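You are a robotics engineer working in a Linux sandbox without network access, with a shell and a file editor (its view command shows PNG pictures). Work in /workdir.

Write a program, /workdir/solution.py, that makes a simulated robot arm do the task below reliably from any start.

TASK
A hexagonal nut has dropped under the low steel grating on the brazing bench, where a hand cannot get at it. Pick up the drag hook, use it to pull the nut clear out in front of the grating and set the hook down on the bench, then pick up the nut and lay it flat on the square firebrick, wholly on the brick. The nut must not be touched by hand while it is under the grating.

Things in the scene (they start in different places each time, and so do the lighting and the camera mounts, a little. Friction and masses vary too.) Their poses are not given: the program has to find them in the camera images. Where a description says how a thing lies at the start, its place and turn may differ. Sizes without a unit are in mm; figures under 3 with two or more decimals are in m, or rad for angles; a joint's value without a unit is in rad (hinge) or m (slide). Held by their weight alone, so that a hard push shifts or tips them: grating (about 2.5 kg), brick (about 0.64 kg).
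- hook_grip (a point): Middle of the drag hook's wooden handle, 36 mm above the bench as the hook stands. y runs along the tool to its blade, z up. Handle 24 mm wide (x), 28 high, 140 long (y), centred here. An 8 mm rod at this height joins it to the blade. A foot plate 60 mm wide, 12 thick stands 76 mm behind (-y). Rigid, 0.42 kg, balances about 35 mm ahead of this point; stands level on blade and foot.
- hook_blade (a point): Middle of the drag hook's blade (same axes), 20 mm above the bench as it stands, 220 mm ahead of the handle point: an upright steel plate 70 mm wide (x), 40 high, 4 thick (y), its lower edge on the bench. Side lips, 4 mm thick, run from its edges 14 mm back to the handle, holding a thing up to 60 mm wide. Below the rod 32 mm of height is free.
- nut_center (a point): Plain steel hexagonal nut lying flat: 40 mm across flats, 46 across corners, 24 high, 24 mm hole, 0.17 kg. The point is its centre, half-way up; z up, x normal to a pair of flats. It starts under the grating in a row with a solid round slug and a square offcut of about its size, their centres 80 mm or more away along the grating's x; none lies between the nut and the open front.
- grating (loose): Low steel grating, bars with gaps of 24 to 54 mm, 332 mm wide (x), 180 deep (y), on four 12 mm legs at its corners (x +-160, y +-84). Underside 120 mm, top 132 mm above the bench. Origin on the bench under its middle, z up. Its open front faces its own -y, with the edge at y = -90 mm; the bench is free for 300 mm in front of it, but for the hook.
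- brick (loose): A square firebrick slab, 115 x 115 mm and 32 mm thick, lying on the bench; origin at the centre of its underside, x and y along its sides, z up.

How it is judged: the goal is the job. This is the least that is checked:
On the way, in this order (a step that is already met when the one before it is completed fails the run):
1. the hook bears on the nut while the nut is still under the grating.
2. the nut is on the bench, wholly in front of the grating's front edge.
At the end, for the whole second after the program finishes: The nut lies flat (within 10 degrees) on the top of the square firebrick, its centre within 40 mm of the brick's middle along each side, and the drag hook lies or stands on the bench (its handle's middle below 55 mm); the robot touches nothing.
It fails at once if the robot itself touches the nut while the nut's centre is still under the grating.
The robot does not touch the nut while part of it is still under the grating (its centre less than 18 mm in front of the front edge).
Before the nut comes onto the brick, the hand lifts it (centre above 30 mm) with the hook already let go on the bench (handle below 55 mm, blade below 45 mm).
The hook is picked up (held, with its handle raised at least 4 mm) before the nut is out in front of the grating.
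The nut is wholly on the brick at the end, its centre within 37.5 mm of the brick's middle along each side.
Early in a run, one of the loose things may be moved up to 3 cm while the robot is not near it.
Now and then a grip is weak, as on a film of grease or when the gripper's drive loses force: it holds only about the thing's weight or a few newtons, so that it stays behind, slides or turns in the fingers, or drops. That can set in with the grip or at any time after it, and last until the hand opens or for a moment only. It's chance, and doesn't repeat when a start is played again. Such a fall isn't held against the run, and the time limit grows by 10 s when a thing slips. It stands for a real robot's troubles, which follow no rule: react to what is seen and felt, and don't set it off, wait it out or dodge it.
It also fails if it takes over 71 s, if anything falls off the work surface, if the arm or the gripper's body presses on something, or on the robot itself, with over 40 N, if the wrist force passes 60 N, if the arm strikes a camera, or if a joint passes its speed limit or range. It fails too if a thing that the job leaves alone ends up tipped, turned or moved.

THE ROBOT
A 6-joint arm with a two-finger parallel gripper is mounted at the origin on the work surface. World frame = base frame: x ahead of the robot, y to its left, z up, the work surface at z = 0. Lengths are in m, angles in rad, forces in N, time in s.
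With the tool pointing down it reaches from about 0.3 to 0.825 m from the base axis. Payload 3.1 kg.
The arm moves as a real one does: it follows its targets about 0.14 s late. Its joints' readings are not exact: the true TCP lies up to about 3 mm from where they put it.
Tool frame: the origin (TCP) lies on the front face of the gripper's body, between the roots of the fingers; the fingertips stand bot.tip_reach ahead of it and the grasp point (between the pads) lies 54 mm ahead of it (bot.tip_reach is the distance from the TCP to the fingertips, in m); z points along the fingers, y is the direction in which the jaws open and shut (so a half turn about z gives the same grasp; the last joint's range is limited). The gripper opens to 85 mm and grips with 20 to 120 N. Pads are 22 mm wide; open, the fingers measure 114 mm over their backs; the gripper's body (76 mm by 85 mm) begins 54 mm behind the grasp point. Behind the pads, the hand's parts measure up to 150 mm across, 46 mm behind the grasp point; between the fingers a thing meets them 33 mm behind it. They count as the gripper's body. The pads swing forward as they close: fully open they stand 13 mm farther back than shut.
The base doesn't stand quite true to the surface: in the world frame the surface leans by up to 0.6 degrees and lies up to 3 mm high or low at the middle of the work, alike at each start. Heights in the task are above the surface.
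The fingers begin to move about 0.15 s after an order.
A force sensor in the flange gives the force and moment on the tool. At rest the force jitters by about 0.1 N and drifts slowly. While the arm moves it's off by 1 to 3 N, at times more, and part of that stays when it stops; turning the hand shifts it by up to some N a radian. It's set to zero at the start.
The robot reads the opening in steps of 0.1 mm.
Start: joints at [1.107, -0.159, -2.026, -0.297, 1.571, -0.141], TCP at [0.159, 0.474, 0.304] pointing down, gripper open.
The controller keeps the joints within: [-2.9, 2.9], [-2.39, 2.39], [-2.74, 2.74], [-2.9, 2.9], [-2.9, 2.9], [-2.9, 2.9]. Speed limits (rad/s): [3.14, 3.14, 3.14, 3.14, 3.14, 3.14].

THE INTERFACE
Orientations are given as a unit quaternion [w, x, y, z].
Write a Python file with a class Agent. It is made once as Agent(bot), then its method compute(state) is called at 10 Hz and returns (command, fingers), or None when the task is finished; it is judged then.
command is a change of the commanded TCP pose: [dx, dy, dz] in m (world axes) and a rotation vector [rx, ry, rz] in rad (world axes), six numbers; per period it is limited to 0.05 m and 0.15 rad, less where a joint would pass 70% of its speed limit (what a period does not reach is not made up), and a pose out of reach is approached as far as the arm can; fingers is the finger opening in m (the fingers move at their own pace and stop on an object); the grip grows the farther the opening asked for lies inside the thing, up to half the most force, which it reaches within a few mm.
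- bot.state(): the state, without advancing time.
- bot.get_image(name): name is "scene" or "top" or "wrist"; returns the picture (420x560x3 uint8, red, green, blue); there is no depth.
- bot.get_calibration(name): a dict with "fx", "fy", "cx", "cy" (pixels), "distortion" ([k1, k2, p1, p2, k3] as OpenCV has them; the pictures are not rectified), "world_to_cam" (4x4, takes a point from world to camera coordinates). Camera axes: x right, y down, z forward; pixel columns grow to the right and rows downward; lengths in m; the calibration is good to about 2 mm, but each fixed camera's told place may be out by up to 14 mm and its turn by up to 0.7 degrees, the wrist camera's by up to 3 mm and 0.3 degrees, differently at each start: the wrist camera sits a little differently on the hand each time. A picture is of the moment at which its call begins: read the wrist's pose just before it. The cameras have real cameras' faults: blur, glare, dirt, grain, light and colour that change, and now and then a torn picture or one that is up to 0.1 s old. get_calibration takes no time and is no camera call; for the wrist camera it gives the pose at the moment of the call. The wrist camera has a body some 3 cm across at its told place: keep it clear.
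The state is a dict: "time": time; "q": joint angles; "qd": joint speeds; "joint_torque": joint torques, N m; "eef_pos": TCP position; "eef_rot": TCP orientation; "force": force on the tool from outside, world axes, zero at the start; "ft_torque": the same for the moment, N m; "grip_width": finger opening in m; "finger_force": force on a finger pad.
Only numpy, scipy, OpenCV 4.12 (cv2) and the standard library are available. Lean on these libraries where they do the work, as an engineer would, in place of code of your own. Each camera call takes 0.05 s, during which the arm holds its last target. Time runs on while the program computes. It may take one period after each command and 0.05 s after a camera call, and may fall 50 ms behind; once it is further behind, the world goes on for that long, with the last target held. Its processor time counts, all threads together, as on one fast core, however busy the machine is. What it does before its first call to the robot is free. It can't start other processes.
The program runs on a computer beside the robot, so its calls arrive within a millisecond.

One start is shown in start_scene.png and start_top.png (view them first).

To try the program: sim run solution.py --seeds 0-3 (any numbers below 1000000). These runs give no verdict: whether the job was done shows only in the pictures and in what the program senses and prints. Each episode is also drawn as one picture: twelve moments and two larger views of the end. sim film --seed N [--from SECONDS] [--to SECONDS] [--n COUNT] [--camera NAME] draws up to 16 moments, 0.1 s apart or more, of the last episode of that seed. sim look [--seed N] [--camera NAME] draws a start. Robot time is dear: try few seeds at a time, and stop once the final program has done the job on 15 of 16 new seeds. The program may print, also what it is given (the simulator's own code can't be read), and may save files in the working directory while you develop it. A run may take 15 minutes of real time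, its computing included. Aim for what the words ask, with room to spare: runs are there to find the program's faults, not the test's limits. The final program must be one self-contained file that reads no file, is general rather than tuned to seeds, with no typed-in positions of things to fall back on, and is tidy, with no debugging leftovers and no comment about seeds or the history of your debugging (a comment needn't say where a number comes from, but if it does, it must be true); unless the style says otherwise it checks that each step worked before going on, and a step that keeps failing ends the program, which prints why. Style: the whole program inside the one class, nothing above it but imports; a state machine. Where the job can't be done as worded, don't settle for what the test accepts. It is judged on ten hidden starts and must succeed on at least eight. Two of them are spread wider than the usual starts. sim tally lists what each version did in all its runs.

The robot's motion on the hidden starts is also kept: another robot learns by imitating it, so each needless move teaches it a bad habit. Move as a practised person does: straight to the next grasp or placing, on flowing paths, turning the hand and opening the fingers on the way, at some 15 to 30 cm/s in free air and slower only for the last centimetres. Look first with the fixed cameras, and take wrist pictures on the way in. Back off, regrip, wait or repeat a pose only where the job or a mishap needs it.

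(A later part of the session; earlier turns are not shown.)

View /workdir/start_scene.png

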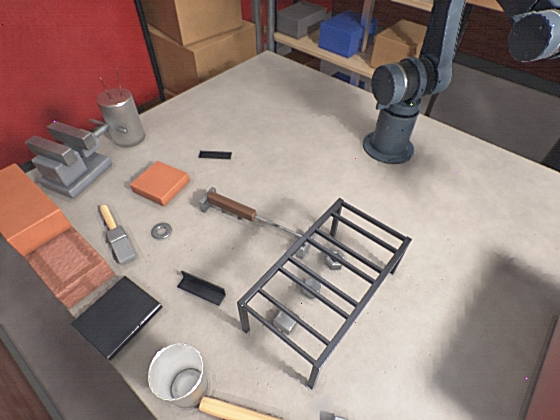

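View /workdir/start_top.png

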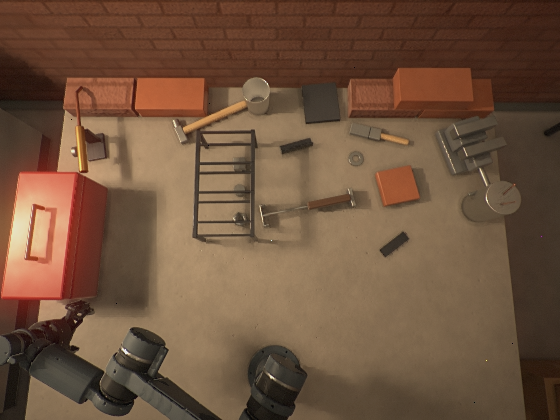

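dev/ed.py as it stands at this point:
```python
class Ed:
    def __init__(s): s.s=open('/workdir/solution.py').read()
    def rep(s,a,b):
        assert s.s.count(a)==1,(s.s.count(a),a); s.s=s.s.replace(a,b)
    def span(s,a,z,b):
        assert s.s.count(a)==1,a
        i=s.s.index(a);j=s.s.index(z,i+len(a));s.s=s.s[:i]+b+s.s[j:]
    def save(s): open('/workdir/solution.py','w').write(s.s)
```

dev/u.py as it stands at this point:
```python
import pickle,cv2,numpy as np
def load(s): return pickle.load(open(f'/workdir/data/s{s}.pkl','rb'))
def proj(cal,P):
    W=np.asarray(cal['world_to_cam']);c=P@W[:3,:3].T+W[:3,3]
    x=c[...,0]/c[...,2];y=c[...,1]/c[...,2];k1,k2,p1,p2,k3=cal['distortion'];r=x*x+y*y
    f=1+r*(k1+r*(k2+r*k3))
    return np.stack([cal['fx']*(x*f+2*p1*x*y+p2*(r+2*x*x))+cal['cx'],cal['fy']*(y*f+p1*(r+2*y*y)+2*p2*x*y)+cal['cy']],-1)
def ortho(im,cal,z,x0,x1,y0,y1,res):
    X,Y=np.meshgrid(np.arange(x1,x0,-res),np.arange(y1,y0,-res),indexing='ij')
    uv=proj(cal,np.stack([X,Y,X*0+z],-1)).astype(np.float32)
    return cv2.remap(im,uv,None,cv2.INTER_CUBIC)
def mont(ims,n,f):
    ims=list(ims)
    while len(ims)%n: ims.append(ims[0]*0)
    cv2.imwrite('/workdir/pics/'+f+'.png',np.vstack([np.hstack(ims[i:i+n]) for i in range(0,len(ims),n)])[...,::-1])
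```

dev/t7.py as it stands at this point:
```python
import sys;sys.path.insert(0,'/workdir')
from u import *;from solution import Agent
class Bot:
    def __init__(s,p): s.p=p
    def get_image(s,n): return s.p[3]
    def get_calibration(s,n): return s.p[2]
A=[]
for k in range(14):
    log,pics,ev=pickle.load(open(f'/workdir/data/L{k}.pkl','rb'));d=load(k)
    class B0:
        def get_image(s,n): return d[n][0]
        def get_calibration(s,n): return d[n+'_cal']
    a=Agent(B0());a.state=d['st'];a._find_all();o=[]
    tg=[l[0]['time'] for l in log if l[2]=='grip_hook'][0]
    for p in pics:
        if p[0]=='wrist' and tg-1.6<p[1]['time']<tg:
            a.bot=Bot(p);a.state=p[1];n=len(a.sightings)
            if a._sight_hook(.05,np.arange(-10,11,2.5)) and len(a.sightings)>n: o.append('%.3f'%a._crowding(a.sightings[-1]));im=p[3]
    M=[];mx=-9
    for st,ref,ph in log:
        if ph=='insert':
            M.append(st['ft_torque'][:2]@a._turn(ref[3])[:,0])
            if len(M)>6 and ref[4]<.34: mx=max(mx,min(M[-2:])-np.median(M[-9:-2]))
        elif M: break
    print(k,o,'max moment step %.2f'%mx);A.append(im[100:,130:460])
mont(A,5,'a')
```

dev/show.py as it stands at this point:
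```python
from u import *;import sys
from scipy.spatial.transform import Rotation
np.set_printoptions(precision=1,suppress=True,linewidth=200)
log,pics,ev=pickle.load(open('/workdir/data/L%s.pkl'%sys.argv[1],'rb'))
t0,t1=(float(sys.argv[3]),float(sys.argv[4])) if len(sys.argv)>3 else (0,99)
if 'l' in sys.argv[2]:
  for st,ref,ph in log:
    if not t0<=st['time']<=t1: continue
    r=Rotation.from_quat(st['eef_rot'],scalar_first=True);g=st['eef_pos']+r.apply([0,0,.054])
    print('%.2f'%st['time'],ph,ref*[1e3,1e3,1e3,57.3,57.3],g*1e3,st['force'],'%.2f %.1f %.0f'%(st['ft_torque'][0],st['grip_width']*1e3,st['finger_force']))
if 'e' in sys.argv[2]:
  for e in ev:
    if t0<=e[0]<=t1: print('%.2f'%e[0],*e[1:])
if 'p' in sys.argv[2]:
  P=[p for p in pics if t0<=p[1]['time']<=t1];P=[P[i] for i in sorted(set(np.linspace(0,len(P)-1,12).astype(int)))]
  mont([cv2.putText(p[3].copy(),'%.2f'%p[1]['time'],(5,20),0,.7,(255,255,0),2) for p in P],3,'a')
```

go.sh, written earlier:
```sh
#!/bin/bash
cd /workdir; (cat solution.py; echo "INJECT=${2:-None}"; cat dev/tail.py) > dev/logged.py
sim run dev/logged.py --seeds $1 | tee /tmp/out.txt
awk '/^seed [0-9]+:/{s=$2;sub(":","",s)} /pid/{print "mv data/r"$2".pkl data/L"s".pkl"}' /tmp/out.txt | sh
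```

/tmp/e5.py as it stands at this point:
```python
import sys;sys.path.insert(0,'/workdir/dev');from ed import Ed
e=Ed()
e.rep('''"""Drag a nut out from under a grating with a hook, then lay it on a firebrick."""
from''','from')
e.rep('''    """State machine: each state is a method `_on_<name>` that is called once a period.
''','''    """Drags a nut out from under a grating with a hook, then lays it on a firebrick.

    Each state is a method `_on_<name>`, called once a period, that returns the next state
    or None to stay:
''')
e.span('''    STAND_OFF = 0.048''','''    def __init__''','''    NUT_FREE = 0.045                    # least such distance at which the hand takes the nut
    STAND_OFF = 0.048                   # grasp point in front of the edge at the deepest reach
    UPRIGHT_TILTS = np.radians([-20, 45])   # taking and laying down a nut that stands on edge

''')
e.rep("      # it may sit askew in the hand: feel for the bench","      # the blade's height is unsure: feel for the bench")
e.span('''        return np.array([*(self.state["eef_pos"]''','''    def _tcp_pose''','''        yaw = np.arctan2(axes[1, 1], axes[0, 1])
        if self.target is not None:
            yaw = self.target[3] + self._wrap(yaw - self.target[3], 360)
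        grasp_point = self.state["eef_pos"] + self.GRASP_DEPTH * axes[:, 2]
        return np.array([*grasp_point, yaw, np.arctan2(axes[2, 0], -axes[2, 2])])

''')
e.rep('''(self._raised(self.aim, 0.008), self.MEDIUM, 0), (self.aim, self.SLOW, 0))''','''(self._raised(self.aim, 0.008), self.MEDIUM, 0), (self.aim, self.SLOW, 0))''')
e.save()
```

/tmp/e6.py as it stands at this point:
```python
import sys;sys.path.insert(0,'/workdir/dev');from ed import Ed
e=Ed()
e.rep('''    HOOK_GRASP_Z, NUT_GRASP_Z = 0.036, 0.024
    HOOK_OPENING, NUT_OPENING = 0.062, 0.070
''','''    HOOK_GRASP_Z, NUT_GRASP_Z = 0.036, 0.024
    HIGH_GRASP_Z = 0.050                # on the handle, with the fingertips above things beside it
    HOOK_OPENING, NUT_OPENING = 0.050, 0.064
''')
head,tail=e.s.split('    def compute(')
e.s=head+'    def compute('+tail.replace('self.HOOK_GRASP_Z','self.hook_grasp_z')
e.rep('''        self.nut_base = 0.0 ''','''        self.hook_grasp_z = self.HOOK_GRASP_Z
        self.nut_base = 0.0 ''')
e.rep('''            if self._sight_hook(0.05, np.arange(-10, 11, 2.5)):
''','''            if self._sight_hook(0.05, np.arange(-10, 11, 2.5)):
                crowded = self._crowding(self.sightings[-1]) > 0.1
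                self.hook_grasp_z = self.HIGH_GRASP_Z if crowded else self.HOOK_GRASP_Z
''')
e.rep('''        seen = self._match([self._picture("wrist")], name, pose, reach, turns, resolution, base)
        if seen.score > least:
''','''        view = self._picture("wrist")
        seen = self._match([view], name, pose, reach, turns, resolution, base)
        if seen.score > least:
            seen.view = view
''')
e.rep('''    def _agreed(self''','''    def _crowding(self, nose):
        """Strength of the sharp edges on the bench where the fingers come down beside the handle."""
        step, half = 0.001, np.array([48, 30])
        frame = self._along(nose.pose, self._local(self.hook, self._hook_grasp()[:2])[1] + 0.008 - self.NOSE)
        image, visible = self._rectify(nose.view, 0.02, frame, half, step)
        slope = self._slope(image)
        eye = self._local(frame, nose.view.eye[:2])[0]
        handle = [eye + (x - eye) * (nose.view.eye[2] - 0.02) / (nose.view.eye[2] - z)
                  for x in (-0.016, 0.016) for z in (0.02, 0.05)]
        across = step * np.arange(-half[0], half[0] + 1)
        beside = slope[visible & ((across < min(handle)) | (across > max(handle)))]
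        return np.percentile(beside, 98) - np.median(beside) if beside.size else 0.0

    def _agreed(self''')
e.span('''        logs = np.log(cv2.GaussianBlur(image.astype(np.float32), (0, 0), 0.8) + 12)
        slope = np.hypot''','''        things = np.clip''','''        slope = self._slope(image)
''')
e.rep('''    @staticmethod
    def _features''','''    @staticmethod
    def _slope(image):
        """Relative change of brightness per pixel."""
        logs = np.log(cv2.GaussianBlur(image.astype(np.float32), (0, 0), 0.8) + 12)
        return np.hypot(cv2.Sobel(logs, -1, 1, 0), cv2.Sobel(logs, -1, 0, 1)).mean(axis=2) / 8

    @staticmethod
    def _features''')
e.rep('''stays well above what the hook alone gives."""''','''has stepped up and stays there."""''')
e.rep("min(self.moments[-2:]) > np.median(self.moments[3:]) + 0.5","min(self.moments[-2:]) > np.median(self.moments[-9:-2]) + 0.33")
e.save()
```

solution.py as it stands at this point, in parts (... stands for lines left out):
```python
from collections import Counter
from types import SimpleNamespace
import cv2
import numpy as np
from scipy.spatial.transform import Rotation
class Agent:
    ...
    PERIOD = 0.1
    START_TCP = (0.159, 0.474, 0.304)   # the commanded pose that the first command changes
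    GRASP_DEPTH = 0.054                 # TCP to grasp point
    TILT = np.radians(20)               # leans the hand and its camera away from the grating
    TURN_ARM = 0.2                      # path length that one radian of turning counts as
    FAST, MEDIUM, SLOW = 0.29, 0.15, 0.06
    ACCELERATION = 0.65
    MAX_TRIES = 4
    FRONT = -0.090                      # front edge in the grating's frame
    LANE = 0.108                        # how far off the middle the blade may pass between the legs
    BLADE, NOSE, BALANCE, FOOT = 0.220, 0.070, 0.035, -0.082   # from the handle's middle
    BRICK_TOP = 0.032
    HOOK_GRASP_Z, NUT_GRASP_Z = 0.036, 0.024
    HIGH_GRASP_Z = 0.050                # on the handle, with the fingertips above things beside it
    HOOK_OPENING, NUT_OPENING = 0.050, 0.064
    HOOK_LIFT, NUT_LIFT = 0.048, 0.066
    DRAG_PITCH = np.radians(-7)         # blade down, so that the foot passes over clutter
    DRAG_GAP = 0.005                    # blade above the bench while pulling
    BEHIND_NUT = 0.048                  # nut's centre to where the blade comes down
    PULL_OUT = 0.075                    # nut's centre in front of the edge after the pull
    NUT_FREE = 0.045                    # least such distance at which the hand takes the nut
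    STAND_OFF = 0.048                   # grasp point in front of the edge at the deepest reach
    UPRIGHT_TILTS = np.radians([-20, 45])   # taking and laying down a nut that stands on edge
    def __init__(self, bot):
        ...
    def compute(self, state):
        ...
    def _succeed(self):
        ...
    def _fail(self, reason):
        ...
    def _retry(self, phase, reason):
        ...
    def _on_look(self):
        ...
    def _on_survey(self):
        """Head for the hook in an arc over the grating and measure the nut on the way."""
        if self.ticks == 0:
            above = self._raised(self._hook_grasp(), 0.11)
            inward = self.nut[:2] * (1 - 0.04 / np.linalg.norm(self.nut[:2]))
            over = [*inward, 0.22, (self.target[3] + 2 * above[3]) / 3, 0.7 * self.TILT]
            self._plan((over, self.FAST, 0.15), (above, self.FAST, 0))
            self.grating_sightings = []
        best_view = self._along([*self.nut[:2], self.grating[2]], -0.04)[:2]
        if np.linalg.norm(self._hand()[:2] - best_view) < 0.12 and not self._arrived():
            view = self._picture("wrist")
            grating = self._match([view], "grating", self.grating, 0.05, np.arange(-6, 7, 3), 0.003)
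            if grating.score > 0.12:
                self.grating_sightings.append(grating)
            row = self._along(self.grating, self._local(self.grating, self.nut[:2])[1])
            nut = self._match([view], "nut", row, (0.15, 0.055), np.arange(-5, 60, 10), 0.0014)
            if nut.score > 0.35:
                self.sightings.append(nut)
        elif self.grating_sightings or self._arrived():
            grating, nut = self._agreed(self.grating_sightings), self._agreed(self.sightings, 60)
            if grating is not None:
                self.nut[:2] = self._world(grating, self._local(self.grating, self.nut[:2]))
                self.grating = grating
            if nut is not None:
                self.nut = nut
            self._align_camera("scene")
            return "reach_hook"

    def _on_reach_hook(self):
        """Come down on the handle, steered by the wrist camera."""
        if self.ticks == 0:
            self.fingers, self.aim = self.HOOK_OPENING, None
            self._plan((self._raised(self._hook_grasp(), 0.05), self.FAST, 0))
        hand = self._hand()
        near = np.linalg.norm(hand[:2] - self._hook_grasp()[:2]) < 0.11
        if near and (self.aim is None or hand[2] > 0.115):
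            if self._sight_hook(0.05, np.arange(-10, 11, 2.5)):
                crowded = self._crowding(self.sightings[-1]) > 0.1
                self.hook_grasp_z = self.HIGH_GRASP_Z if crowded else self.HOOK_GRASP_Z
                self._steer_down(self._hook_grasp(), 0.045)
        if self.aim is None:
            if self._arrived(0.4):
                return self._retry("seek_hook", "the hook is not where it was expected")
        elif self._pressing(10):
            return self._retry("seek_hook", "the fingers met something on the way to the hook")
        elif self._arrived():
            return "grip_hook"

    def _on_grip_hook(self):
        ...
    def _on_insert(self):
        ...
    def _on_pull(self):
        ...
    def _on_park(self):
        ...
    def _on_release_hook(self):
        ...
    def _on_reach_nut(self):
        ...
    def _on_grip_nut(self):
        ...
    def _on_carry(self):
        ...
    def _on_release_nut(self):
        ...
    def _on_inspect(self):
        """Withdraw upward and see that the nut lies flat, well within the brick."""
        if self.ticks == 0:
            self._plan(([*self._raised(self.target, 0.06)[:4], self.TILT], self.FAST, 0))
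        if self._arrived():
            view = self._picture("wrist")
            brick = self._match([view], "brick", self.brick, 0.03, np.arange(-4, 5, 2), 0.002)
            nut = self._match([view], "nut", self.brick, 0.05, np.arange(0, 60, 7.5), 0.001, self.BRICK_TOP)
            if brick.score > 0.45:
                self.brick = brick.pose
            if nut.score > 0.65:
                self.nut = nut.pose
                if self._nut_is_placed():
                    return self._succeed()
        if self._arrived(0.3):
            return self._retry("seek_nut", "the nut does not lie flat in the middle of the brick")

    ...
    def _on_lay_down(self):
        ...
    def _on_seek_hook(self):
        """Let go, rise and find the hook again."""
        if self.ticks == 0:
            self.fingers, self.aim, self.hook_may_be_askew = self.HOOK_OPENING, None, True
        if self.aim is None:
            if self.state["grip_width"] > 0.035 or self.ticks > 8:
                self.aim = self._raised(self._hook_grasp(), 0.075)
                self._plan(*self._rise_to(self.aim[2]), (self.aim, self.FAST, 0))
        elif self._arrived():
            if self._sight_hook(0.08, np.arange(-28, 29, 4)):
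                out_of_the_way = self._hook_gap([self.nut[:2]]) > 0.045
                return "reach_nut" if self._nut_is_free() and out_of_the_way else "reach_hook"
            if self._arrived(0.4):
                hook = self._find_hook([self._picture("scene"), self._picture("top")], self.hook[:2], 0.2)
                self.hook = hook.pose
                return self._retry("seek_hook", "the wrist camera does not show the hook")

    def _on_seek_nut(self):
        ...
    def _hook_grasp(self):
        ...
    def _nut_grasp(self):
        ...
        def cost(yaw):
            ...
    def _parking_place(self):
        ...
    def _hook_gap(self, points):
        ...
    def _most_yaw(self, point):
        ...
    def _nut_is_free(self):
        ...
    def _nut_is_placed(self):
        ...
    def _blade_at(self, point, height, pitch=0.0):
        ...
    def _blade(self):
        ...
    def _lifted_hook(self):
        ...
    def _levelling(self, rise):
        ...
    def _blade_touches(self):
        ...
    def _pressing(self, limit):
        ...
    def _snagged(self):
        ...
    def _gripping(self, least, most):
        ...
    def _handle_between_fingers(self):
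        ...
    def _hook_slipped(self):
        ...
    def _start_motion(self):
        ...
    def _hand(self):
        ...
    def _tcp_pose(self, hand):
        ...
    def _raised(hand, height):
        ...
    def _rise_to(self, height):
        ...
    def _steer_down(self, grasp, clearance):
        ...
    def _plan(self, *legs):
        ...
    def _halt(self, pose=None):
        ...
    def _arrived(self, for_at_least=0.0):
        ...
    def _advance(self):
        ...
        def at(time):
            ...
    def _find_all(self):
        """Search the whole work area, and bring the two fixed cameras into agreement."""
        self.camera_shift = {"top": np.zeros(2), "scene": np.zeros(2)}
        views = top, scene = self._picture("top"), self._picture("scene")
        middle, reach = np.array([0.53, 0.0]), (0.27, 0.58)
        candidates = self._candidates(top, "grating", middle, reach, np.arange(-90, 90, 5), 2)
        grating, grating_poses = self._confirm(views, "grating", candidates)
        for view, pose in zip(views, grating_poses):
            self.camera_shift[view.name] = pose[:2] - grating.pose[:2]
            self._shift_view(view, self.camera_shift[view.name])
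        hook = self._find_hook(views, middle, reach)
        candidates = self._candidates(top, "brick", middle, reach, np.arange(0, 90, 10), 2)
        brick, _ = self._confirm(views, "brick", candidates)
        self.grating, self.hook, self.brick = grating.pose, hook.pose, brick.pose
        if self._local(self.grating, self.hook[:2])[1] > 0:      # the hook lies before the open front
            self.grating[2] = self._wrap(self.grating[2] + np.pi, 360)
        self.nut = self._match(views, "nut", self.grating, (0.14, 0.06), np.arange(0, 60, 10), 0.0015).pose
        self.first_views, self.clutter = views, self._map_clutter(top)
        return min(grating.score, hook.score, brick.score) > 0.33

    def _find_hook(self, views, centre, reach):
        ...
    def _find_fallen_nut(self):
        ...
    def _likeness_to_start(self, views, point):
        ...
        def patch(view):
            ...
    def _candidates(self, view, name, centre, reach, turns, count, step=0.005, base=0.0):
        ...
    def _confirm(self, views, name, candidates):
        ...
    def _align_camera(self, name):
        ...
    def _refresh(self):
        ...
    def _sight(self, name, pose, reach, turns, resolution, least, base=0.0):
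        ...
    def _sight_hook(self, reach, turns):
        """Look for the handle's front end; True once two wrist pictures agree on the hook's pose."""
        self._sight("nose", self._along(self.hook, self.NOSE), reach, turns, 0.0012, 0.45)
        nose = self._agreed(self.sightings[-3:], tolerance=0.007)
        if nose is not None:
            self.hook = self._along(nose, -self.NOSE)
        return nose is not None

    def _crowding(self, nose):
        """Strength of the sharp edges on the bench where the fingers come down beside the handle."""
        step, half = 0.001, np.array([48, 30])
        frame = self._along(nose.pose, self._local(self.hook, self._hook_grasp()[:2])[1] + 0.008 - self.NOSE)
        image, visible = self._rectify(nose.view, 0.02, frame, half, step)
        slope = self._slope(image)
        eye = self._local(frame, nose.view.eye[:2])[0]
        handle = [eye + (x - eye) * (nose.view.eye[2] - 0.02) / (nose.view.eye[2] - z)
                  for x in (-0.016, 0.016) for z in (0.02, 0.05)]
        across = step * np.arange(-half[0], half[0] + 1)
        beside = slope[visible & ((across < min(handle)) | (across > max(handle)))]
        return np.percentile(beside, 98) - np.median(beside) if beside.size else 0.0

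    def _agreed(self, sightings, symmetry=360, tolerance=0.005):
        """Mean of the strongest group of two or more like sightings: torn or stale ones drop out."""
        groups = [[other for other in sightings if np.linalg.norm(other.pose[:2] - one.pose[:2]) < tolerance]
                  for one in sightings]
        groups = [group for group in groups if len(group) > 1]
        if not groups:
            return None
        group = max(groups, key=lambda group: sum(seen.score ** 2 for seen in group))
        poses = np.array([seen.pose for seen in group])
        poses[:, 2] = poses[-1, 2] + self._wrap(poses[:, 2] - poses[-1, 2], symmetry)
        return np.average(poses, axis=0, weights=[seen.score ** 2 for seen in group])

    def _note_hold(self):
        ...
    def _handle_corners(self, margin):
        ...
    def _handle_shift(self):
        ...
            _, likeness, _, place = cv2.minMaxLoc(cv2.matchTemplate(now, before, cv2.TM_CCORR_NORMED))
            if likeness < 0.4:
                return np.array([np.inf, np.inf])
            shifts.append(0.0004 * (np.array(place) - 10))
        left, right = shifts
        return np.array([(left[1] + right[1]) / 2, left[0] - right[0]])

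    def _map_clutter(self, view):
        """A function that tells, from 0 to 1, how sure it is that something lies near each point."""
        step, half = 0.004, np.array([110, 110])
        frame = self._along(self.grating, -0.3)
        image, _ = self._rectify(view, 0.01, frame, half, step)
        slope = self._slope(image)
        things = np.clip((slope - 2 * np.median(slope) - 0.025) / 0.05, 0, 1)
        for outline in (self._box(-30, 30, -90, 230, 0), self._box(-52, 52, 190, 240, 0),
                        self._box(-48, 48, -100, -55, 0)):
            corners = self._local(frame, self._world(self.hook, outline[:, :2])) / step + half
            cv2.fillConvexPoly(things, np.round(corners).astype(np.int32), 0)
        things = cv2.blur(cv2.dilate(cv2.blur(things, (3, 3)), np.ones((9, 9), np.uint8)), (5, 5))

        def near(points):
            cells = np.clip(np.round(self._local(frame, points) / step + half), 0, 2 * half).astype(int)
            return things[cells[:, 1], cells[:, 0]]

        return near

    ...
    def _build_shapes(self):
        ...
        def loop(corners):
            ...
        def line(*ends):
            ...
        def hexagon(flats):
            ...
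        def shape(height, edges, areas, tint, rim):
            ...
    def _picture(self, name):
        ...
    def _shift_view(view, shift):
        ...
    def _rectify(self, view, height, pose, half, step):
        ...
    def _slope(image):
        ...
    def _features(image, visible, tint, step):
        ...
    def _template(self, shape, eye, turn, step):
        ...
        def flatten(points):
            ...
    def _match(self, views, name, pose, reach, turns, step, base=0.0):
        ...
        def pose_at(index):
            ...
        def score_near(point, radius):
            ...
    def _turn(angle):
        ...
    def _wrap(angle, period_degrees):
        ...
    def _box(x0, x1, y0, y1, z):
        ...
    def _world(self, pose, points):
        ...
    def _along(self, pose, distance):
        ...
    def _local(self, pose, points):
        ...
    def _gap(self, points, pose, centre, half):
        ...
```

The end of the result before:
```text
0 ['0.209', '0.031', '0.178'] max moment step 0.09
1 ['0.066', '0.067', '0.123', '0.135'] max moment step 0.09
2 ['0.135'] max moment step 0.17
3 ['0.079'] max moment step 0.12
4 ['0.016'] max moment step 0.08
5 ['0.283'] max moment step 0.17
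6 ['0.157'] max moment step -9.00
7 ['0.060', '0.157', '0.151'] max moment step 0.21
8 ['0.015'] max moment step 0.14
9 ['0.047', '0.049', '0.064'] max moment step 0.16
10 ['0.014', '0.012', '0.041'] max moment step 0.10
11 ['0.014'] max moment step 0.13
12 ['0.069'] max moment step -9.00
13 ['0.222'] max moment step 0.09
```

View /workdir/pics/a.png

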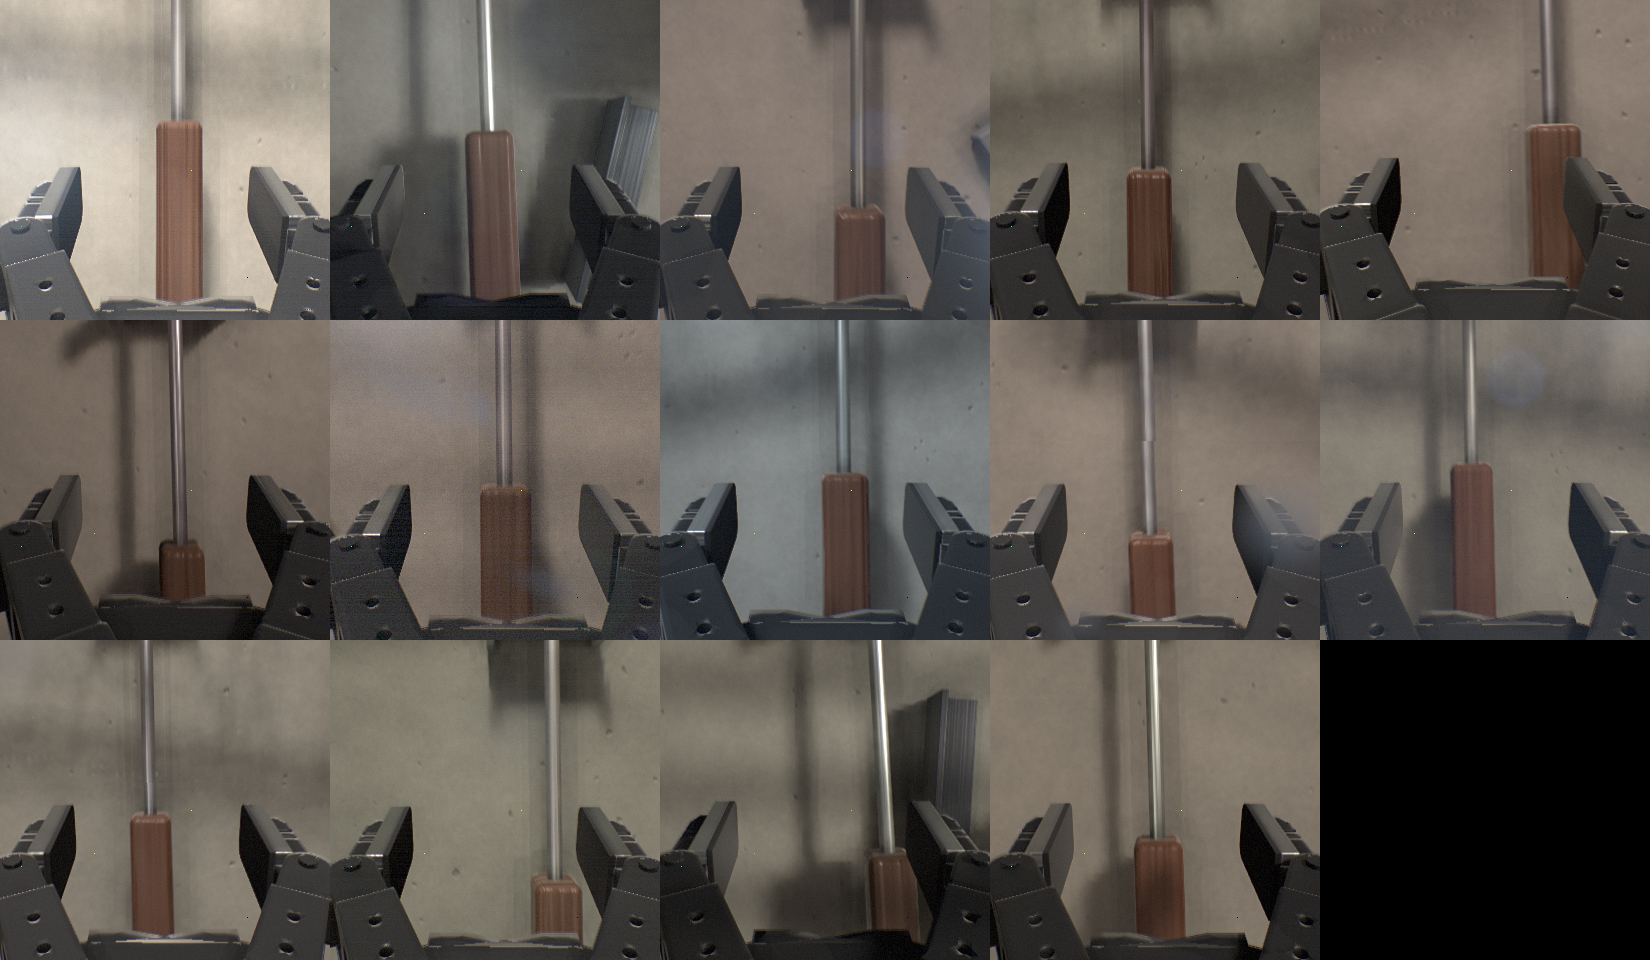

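```bash
cd /workdir; cat > /tmp/e7.py <<'E'
import sys;sys.path.insert(0,'/workdir/dev');from ed import Ed
e=Ed()
e.rep('''                crowded = self._crowding(self.sightings[-1]) > 0.1
                self.hook_grasp_z = self.HIGH_GRASP_Z if crowded else self.HOOK_GRASP_Z
''','''                self.fingers = self.HOOK_OPENING
''')
e.rep('''            self.fingers, self.aim = self.HOOK_OPENING, None
''','''            self.fingers, self.aim = self.NUT_OPENING, None      # wide enough to see the handle between
''')
e.rep("self.hook_may_be_askew = self.HOOK_OPENING, None, True","self.hook_may_be_askew = self.HOOK_OPENING, None, True")
e.rep('''        view = self._picture("wrist")
        seen = self._match([view], name, pose, reach, turns, resolution, base)
        if seen.score > least:
            seen.view = view
''','''        seen = self._match([self._picture("wrist")], name, pose, reach, turns, resolution, base)
        if seen.score > least:
''')
e.span('''    def _crowding''','''    def _agreed''','')
e.rep('''    def _map_clutter''','''    def _crowding(self, view):
        """Strength of the edges on the bench where the fingers come down beside the handle."""
        step, half = 0.003, np.array([19, 16])
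        hook = self._match([view], "hook", self.hook, 0.025, np.arange(-4, 5, 2), 0.0025).pose
        image, _ = self._rectify(view, 0.036, self._along(hook, self.BALANCE + 0.005), half, step)
        slope = self._slope(image)
        beside = np.abs(step * np.arange(-half[0], half[0] + 1)) > 0.023
        return np.percentile(slope[:, beside], 97)

    def _map_clutter''')
e.rep('''        return min(grating.score''','''        self.hook_grasp_z = self.HIGH_GRASP_Z if self._crowding(top) > 0.1 else self.HOOK_GRASP_Z
        return min(grating.score''')
e.save()
E
python3 /tmp/e7.py
cat > dev/t7.py <<'E'
import sys;sys.path.insert(0,'/workdir')
from u import *;from solution import Agent
A=[]
for k in range(16):
    d=load(k)
    class B0:
        def get_image(s,n): return d[n][0]
        def get_calibration(s,n): return d[n+'_cal']
    a=Agent(B0());a.state=d['st'];a._find_all();c=[a._crowding(v) for v in a.first_views]
    im=np.hstack([a._rectify(v,.036,a._along(a.hook,.04),np.array([100,100]),.001)[0][::-1] for v in a.first_views])
    A.append(cv2.putText(im.copy(),'%d %.3f %.3f'%(k,*c),(5,20),0,.6,(255,255,0),2))
mont(A,4,'a')
E
python3 dev/t7.py
```

View /workdir/pics/a.png

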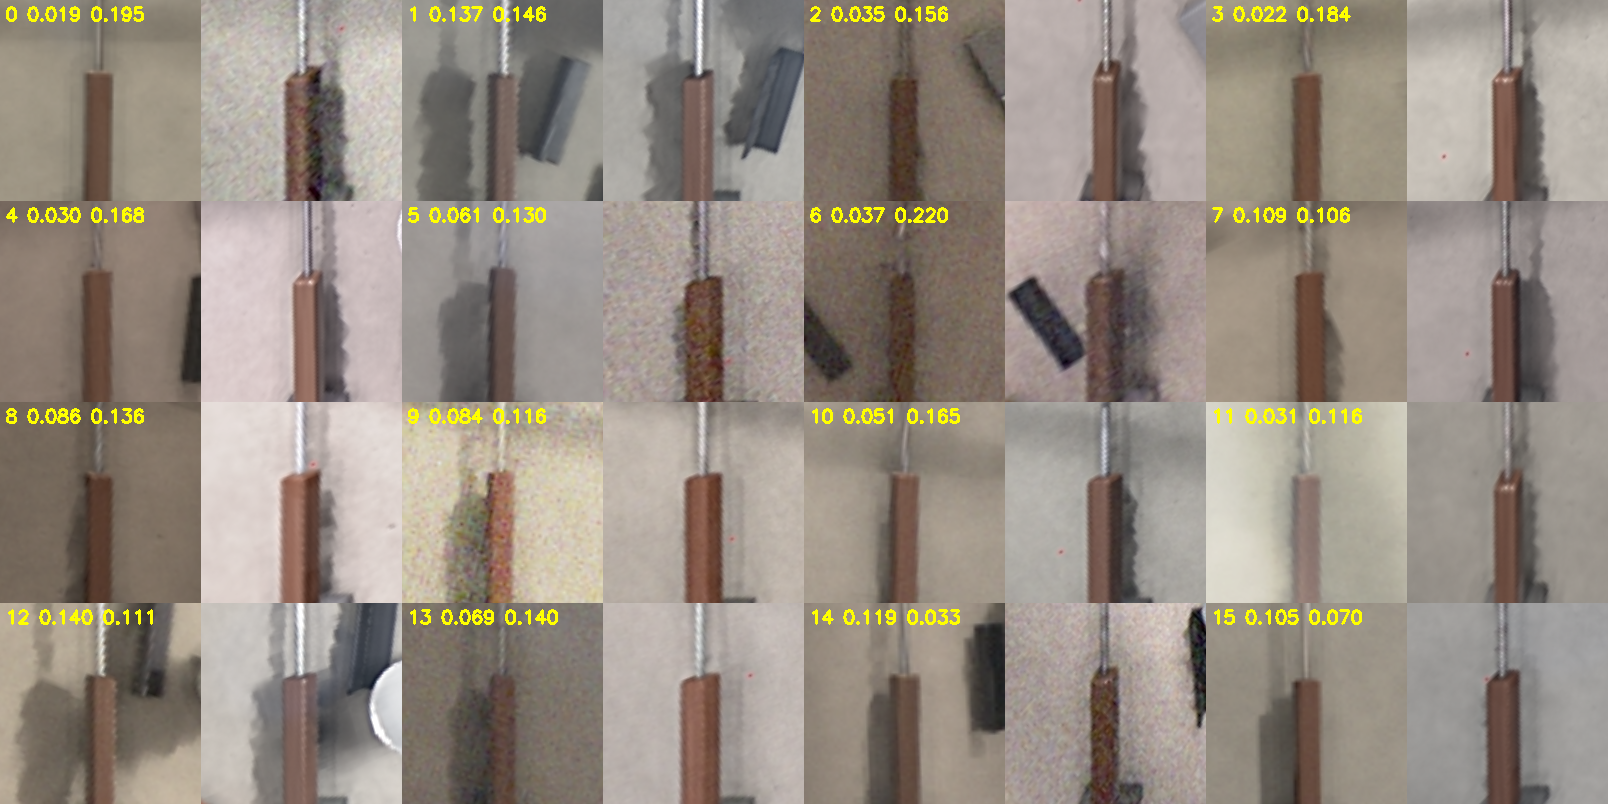

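```bash
cd /workdir; dev/go.sh 12 | grep -v drawn; dev/go.sh 1 "('insert',4,(0.003,0.2))"| grep -v drawn; dev/go.sh 112 "('insert',4,(0.003,0.2))" | grep -v drawn; sim tally | tail -3; python3 dev/show.py 12 le 3.8 9.5 | grep -v survey; for s in 1 112; do python3 dev/show.py $s l | grep -E 'insert|pull' | grep -B7 -A5 -m1 pull;python3 dev/show.py $s e | grep handle | grep -v '\[0. 0.\]'; done
```

```text
seed 12: ran (18.59 s, 0.39 s of it while the program computed)
  peaks (forces smoothed over 0.04 s; joint_speed as a share of its limit): {'wrist_N': 6.28, 'joint_speed': 0.5}
  printed:
    survey@0.0 reach_hook@3.0 grip_hook@4.6 insert@5.0 pull@7.9 park@9.7 release_hook@11.1 reach_nut@11.4 grip_nut@13.2 carry@13.6 release_nut@16.2 inspect@16.5 Done at 17.2 s: the nut lies flat, 7 mm from the brick's middle.
    done@17.2 
    pid 28734 G [565. 325.  -5.] nut on brick [4. 7.]
1 run
seed 1: ran (21.94 s, 0.44 s of it while the program computed)
  peaks (forces smoothed over 0.04 s; joint_speed as a share of its limit): {'wrist_N': 5.98, 'joint_speed': 0.48}
  printed:
    survey@0.0 reach_hook@3.6 grip_hook@5.1 insert@5.5 6.1 s: the hook slipped in the fingers; trying again.
    seek_hook@6.1 reach_hook@7.1 grip_hook@8.1 insert@8.5 pull@10.8 park@12.7 release_hook@14.3 reach_nut@14.6 grip_nut@16.6 carry@17.0 release_nut@19.6 inspect@19.9 Done at 20.6 s: the nut lies flat, 13 mm from the brick's middle.
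    done@20.6 
    pid 31560 G [561. 198.   5.] nut on brick [13.  2.]
1 run
seed 112: ran (22.41 s, 0.36 s of it while the program computed)
  peaks (forces smoothed over 0.04 s; joint_speed as a share of its limit): {'wrist_N': 8.57, 'joint_speed': 0.32}
  printed:
    survey@0.0 reach_hook@3.0 grip_hook@4.9 insert@5.3 5.9 s: the hook slipped in the fingers; trying again.
    seek_hook@5.9 reach_hook@6.9 grip_hook@7.9 insert@8.3 pull@11.4 park@13.5 release_hook@14.9 reach_nut@15.2 grip_nut@16.9 carry@17.3 release_nut@20.1 inspect@20.4 Done at 21.1 s: the nut lies flat, 2 mm from the brick's middle.
    done@21.1 
    pid 2815 G [547. 319.  -6.] nut on brick [ 2. -2.]
1 run
version 16, dev/logged.py: 1 runs, on seeds 12; peak wrist force 6 N, highest fall 0 mm, largest shift of a thing to be left alone 0 mm
version 17, dev/logged.py: 2 runs, on seeds 1,112; peak wrist force 9 N, highest fall 14 mm, largest shift of a thing to be left alone 0 mm
The program as it stands hasn't run.
3.89 reach_hook [661.4  -8.2 104.8  22.3  19.9] [629.7  10.8 115.4] [-1.2 -0.3 -0.8] -0.20 64.0 0
4.04 reach_hook [668.9 -10.9  94.   22.6  20. ] [643.5  -1.9 107.9] [-0.9  0.1 -0.1] -0.22 51.1 0
4.14 reach_hook [670.2 -11.3  78.   22.6  20. ] [654.9  -8.5 105. ] [ 0.  -0.   0.3] -0.21 50.0 0
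4.24 reach_hook [670.2 -11.3  64.4  22.6  20. ] [662.5 -12.4  96. ] [0.1 0.2 0.6] -0.21 50.0 0
4.34 reach_hook [670.2 -11.3  56.7  22.6  20. ] [664.9 -13.6  81. ] [-0.   0.3 -1.1] -0.23 50.0 0
4.44 reach_hook [670.2 -11.3  51.4  22.6  20. ] [667.9 -13.9  69.1] [ 0.  -0.3 -0.4] -0.20 50.0 0
4.54 reach_hook [670.2 -11.3  50.   22.6  20. ] [670.3 -14.3  61.3] [ 0.1 -0.6  0. ] -0.20 50.0 0
4.64 grip_hook [670.2 -11.3  50.   22.6  20. ] [671.  -14.1  55.6] [ 0.2 -0.3 -0.6] -0.20 50.0 0
4.74 grip_hook [670.2 -11.3  50.   22.6  20. ] [670.4 -13.7  51.9] [ 0.1 -0.3 -0.1] -0.22 50.0 0
4.94 grip_hook [670.2 -11.3  50.   22.6  20. ] [670.2 -11.8  50.6] [ 0.1 -0.4  0.1] -0.18 29.2 0
5.04 insert [670.2 -11.3  53.3  22.6  20. ] [670.3 -11.1  50.7] [-0.8 -0.6  1.2] -0.14 22.7 62
5.19 insert [670.2 -11.3  63.   22.6  20. ] [670.3 -11.1  50.7] [-0.7 -1.3  1.5] -0.22 22.7 62
5.34 insert [669.1 -11.1  78.4  22.5  20. ] [669.6 -11.   50.7] [ 2.5 -1.2  1.5] -0.16 22.7 62
5.44 insert [661.6  -9.5  92.3  21.5  20. ] [665.5 -10.1  53.1] [-0.3 -0.2 -6.5] -0.32 22.7 61
5.54 insert [646.4  -6.3  97.9  19.6  20. ] [664.   -9.7  66.5] [-0.6 -0.1 -6.5] -0.43 22.7 61
5.64 insert [624.7  -1.8  98.   16.9  20. ] [663.5  -9.1  87.5] [ 2.8 -0.7 -2.7] -0.38 22.7 62
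5.79 insert [598.8   3.6  98.   13.7  20. ] [645.9  -3.1  95.6] [ 2.  -0.4 -4.3] -0.39 22.7 61
5.89 insert [572.7   9.1  98.   10.4  20. ] [628.6   1.7  96.9] [ 2.3 -0.6 -4. ] -0.40 22.7 61
5.99 insert [546.6  14.6  98.    7.1  20. ] [604.9   7.   97.2] [ 0.4 -1.  -4.7] -0.42 22.7 61
6.09 insert [520.5  20.   98.    3.9  20. ] [579.4  12.2  97.7] [ 0.4 -1.3 -2.9] -0.44 22.7 61
6.24 insert [494.4  25.5  98.    0.6  20. ] [547.8  19.8  97.9] [ 0.6  0.2 -4. ] -0.41 22.7 61
6.34 insert [471.7  31.8  98.   -2.3  20. ] [526.2  24.4  98.5] [ 0.9 -0.1 -4.4] -0.46 22.7 61
6.44 insert [457.6  44.2  98.   -4.1  20. ] [501.3  29.5  98.6] [-0.4 -1.  -5.2] -0.46 22.7 61
6.54 insert [451.7  63.5  98.   -5.1  20. ] [478.8  35.5  98.7] [-1.4 -0.  -4.7] -0.43 22.7 61
6.69 insert [452.9  85.4  98.   -5.2  20. ] [459.5  47.1  98.6] [-0.6 -1.1 -3.6] -0.50 22.7 61
6.79 insert [454.8 107.1  98.   -5.2  20. ] [454.8  57.3  98.7] [-0.7 -4.9 -4.5] -1.00 22.7 61
6.89 insert [456.8 128.7  98.   -5.2  20. ] [454.4  79.1 100.8] [ 0.3  0.3 -3.8] -0.46 22.7 61
6.99 insert [458.7 149.7  98.   -5.2  20. ] [454.5 101.7 100.7] [ 0.4  0.5 -3.9] -0.44 22.7 61
7.14 insert [460.  164.6  96.5  -5.2  19. ] [452.7 129.8  97.7] [-1.2 -0.7 -4.6] -0.53 22.7 61
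7.24 insert [460.5 170.4  92.8  -5.2  16.7] [456.  142.7  98.2] [ 0.  -2.6 -3.4] -0.58 22.7 61
7.34 insert [460.7 172.6  89.7  -5.2  14.6] [456.6 159.5  96.9] [ 0.6 -0.6 -3.8] -0.36 22.7 61
7.44 insert [460.9 174.3  86.8  -5.2  13. ] [455.8 171.6  94. ] [-1.   2.3 -3.3] 0.05 22.7 61
7.59 insert [460.9 174.3  81.1  -5.2  13. ] [457.2 175.1  90.4] [-0.  -0.4 -3.2] -0.36 22.7 61
7.69 insert [460.9 174.3  77.5  -5.2  13. ] [458.8 176.   88. ] [-0.2  0.6 -3.3] -0.18 22.7 61
7.79 insert [460.9 174.3  77.1  -5.2  13. ] [459.4 175.5  82.9] [-0.2  0.3 -4.1] -0.32 22.7 61
7.89 pull [460.6 170.9  77.1  -5.2  13. ] [460.1 175.1  79.1] [ 0.  -0.5 -4.4] -0.31 22.7 61
8.04 pull [459.9 163.1  77.1  -5.2  13. ] [460.6 175.   77.7] [-0.5  0.1 -4.1] -0.27 22.7 61
8.19 pull [459.2 155.2  77.1  -5.2  13. ] [461.6 172.6  77.8] [ 0.   1.7 -4. ] -0.13 22.7 61
8.29 pull [458.4 146.9  77.1  -5.2  13. ] [461.2 166.1  77.1] [-0.6  0.2 -4.7] -0.26 22.7 61
8.39 pull [457.3 134.1  77.1  -5.2  13. ] [460.3 157.9  77.1] [ 0.5 -0.  -4.2] -0.30 22.7 61
8.49 pull [455.9 119.2  77.1  -5.2  13. ] [459.  148.7  77. ] [ 0.1  1.4 -4.5] -0.23 22.7 61
8.64 pull [454.6 104.3  77.1  -5.2  13. ] [457.7 133.5  77.2] [ 0.5  1.1 -4.2] -0.18 22.7 61
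8.74 pull [453.2  89.3  77.1  -5.2  13. ] [456.1 122.9  77.2] [ 0.3  1.9 -4.4] -0.02 22.7 61
8.84 pull [451.9  74.4  77.1  -5.2  13. ] [454.9 108.2  77.3] [-0.8  1.1 -4.2] -0.14 22.7 61
8.94 pull [450.5  59.5  77.1  -5.2  13. ] [453.6  93.2  77.3] [-0.2  0.1 -3.9] -0.20 22.7 61
9.09 pull [449.2  44.5  77.1  -5.2  13. ] [452.2  73.4  77.3] [ 0.4 -0.1 -4.1] -0.24 22.7 61
9.19 pull [447.8  29.8  77.1  -5.2  13. ] [450.6  63.4  77.2] [-0.2  1.4 -4.4] -0.13 22.7 61
9.29 pull [446.9  19.5  77.1  -5.2  13. ] [449.3  49.2  77.2] [ 0.2  0.6 -4.6] -0.35 22.7 61
9.39 pull [446.6  15.9  77.1  -5.2  13. ] [448.1  35.2  77.3] [-0.3  0.2 -4.2] -0.26 22.7 61
3.89 reach_hook wrist nose [657.1  20.6  21.8] 0.76
4.74 grip_hook scene grating [565.5 325.2  -4.8] 0.8
4.74 grip_hook top grating [566.1 330.3  -5.1] 0.68
4.74 grip_hook scene+top nut [474.7 301.9  39.4] 0.58
5.04 grip_hook wrist nose [657.2  20.9  23.4] 0.73
5.19 insert wrist handle [0. 0.] 0
5.64 insert wrist handle [0. 0.] 0
6.09 insert wrist handle [0.  0.4] 0
6.54 insert wrist handle [0.  0.4] 0
6.99 insert wrist handle [0.  0.4] 0
7.44 insert wrist handle [0.  0.4] 0
7.89 insert wrist handle [0.  0.4] 0
8.04 pull wrist handle [0.  0.4] 0
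8.49 pull wrist handle [0.  0.4] 0
8.94 pull wrist handle [0.  0.4] 0
9.39 pull wrist handle [0.  0.4] 0
10.04 insert [572.9  36.1  88.1   5.1  13.6] [576.  24.  95.] [ 2.   0.2 -4.7] -0.39 22.6 62
10.19 insert [572.8  36.7  84.    5.1  13. ] [573.   35.6  91.6] [ 2.   3.6 -4.8] 0.01 22.6 62
10.29 insert [572.8  36.7  78.1   5.1  13. ] [573.6  33.8  91.5] [ 1.8  0.4 -4.5] -0.32 22.6 62
10.39 insert [572.8  36.7  75.8   5.1  12.4] [573.9  36.   88.6] [ 1.9  0.5 -4.1] -0.34 22.6 63
10.49 insert [572.8  36.7  74.6   5.1  11.7] [572.8  37.7  81.9] [ 1.9  1.  -5.2] -0.27 22.6 62
10.64 insert [572.8  36.7  73.3   5.1  11.1] [572.6  36.8  77. ] [ 1.4  0.5 -3.8] -0.24 22.6 63
10.74 insert [572.8  36.7  72.    5.1  10.5] [573.1  37.   76.1] [ 1.5 -0.2 -1.5] 0.16 22.6 63
10.84 pull [573.5  38.1  78.4   5.   11.7] [573.5  38.1  75.2] [1.4 0.5 0.8] 0.72 22.6 63
10.94 pull [573.5  35.   81.1   5.1  12. ] [573.1  37.8  74. ] [ 1.1  0.5 -1.6] 0.39 22.6 63
11.09 pull [573.6  28.4  77.4   5.1  12.7] [570.7  38.9  73.1] [ 2.   0.4 -2.3] 0.37 22.6 63
11.19 pull [574.3  20.5  76.7   5.1  12.8] [569.6  39.   74.3] [ 1.6  3.6 -3.9] 0.09 22.6 62
11.29 pull [575.   12.6  76.7   5.1  12.8] [570.3  30.7  74.4] [ 1.5  1.7 -5. ] -0.25 22.6 63
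11.39 pull [575.9   2.   76.7   5.1  12.8] [572.4  23.   76.2] [ 2.1  1.1 -5.2] -0.29 22.6 62
10.61 insert [529.5 173.   75.9  -5.8  14.8] [526.1 155.   82.8] [ 0.9  1.6 -3.8] -0.37 23.3 59
10.71 insert [529.7 174.4  73.2  -5.8  13. ] [526.  166.7  79.9] [ 0.6  0.9 -3.6] -0.39 23.3 59
10.86 insert [529.7 174.4  67.5  -5.8  13. ] [526.7 172.3  76.3] [-0.4  1.  -3.6] -0.33 23.3 59
10.96 insert [529.7 174.4  62.8  -5.8  12.8] [528.3 173.6  74.2] [ 0.6  0.6 -2.9] -0.33 23.3 59
11.06 insert [529.7 174.4  61.3  -5.8  12.1] [528.3 174.9  69. ] [ 0.4  1.2 -3.5] -0.34 23.3 59
11.16 insert [529.7 174.4  60.1  -5.8  11.5] [528.3 174.5  63.8] [-0.2  1.4 -4.1] -0.30 23.3 59
11.31 insert [529.7 174.4  58.8  -5.8  10.9] [529.5 176.1  62.5] [-0.1  0.4 -0.5] 0.31 23.3 60
11.41 pull [530.1 176.   65.2  -5.9  12. ] [530.1 176.   61.9] [-0.5  2.1  2.5] 0.79 23.3 60
11.51 pull [529.7 173.   67.8  -5.9  12.4] [530.3 175.8  61.3] [-0.7  0.1  1.3] 0.73 23.3 60
11.66 pull [528.9 166.4  64.1  -5.8  13. ] [529.5 176.2  62.3] [ 0.5  1.3 -2.5] 0.04 23.3 59
11.76 pull [528.1 158.5  63.5  -5.8  13.2] [530.5 174.2  65.3] [ 1.5  1.3 -2.7] -0.06 23.3 59
11.86 pull [527.2 150.5  63.5  -5.8  13.2] [528.9 168.5  63.6] [ 0.2  1.3 -4.4] -0.27 23.3 59
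11.96 pull [526.2 140.2  63.5  -5.8  13.2] [527.6 160.8  62.4] [ 0.8  0.9 -4.1] -0.29 23.3 59
11.16 insert wrist handle [-0.4  0. ] 0
12.41 pull wrist handle [0.2 0. ] 0
```

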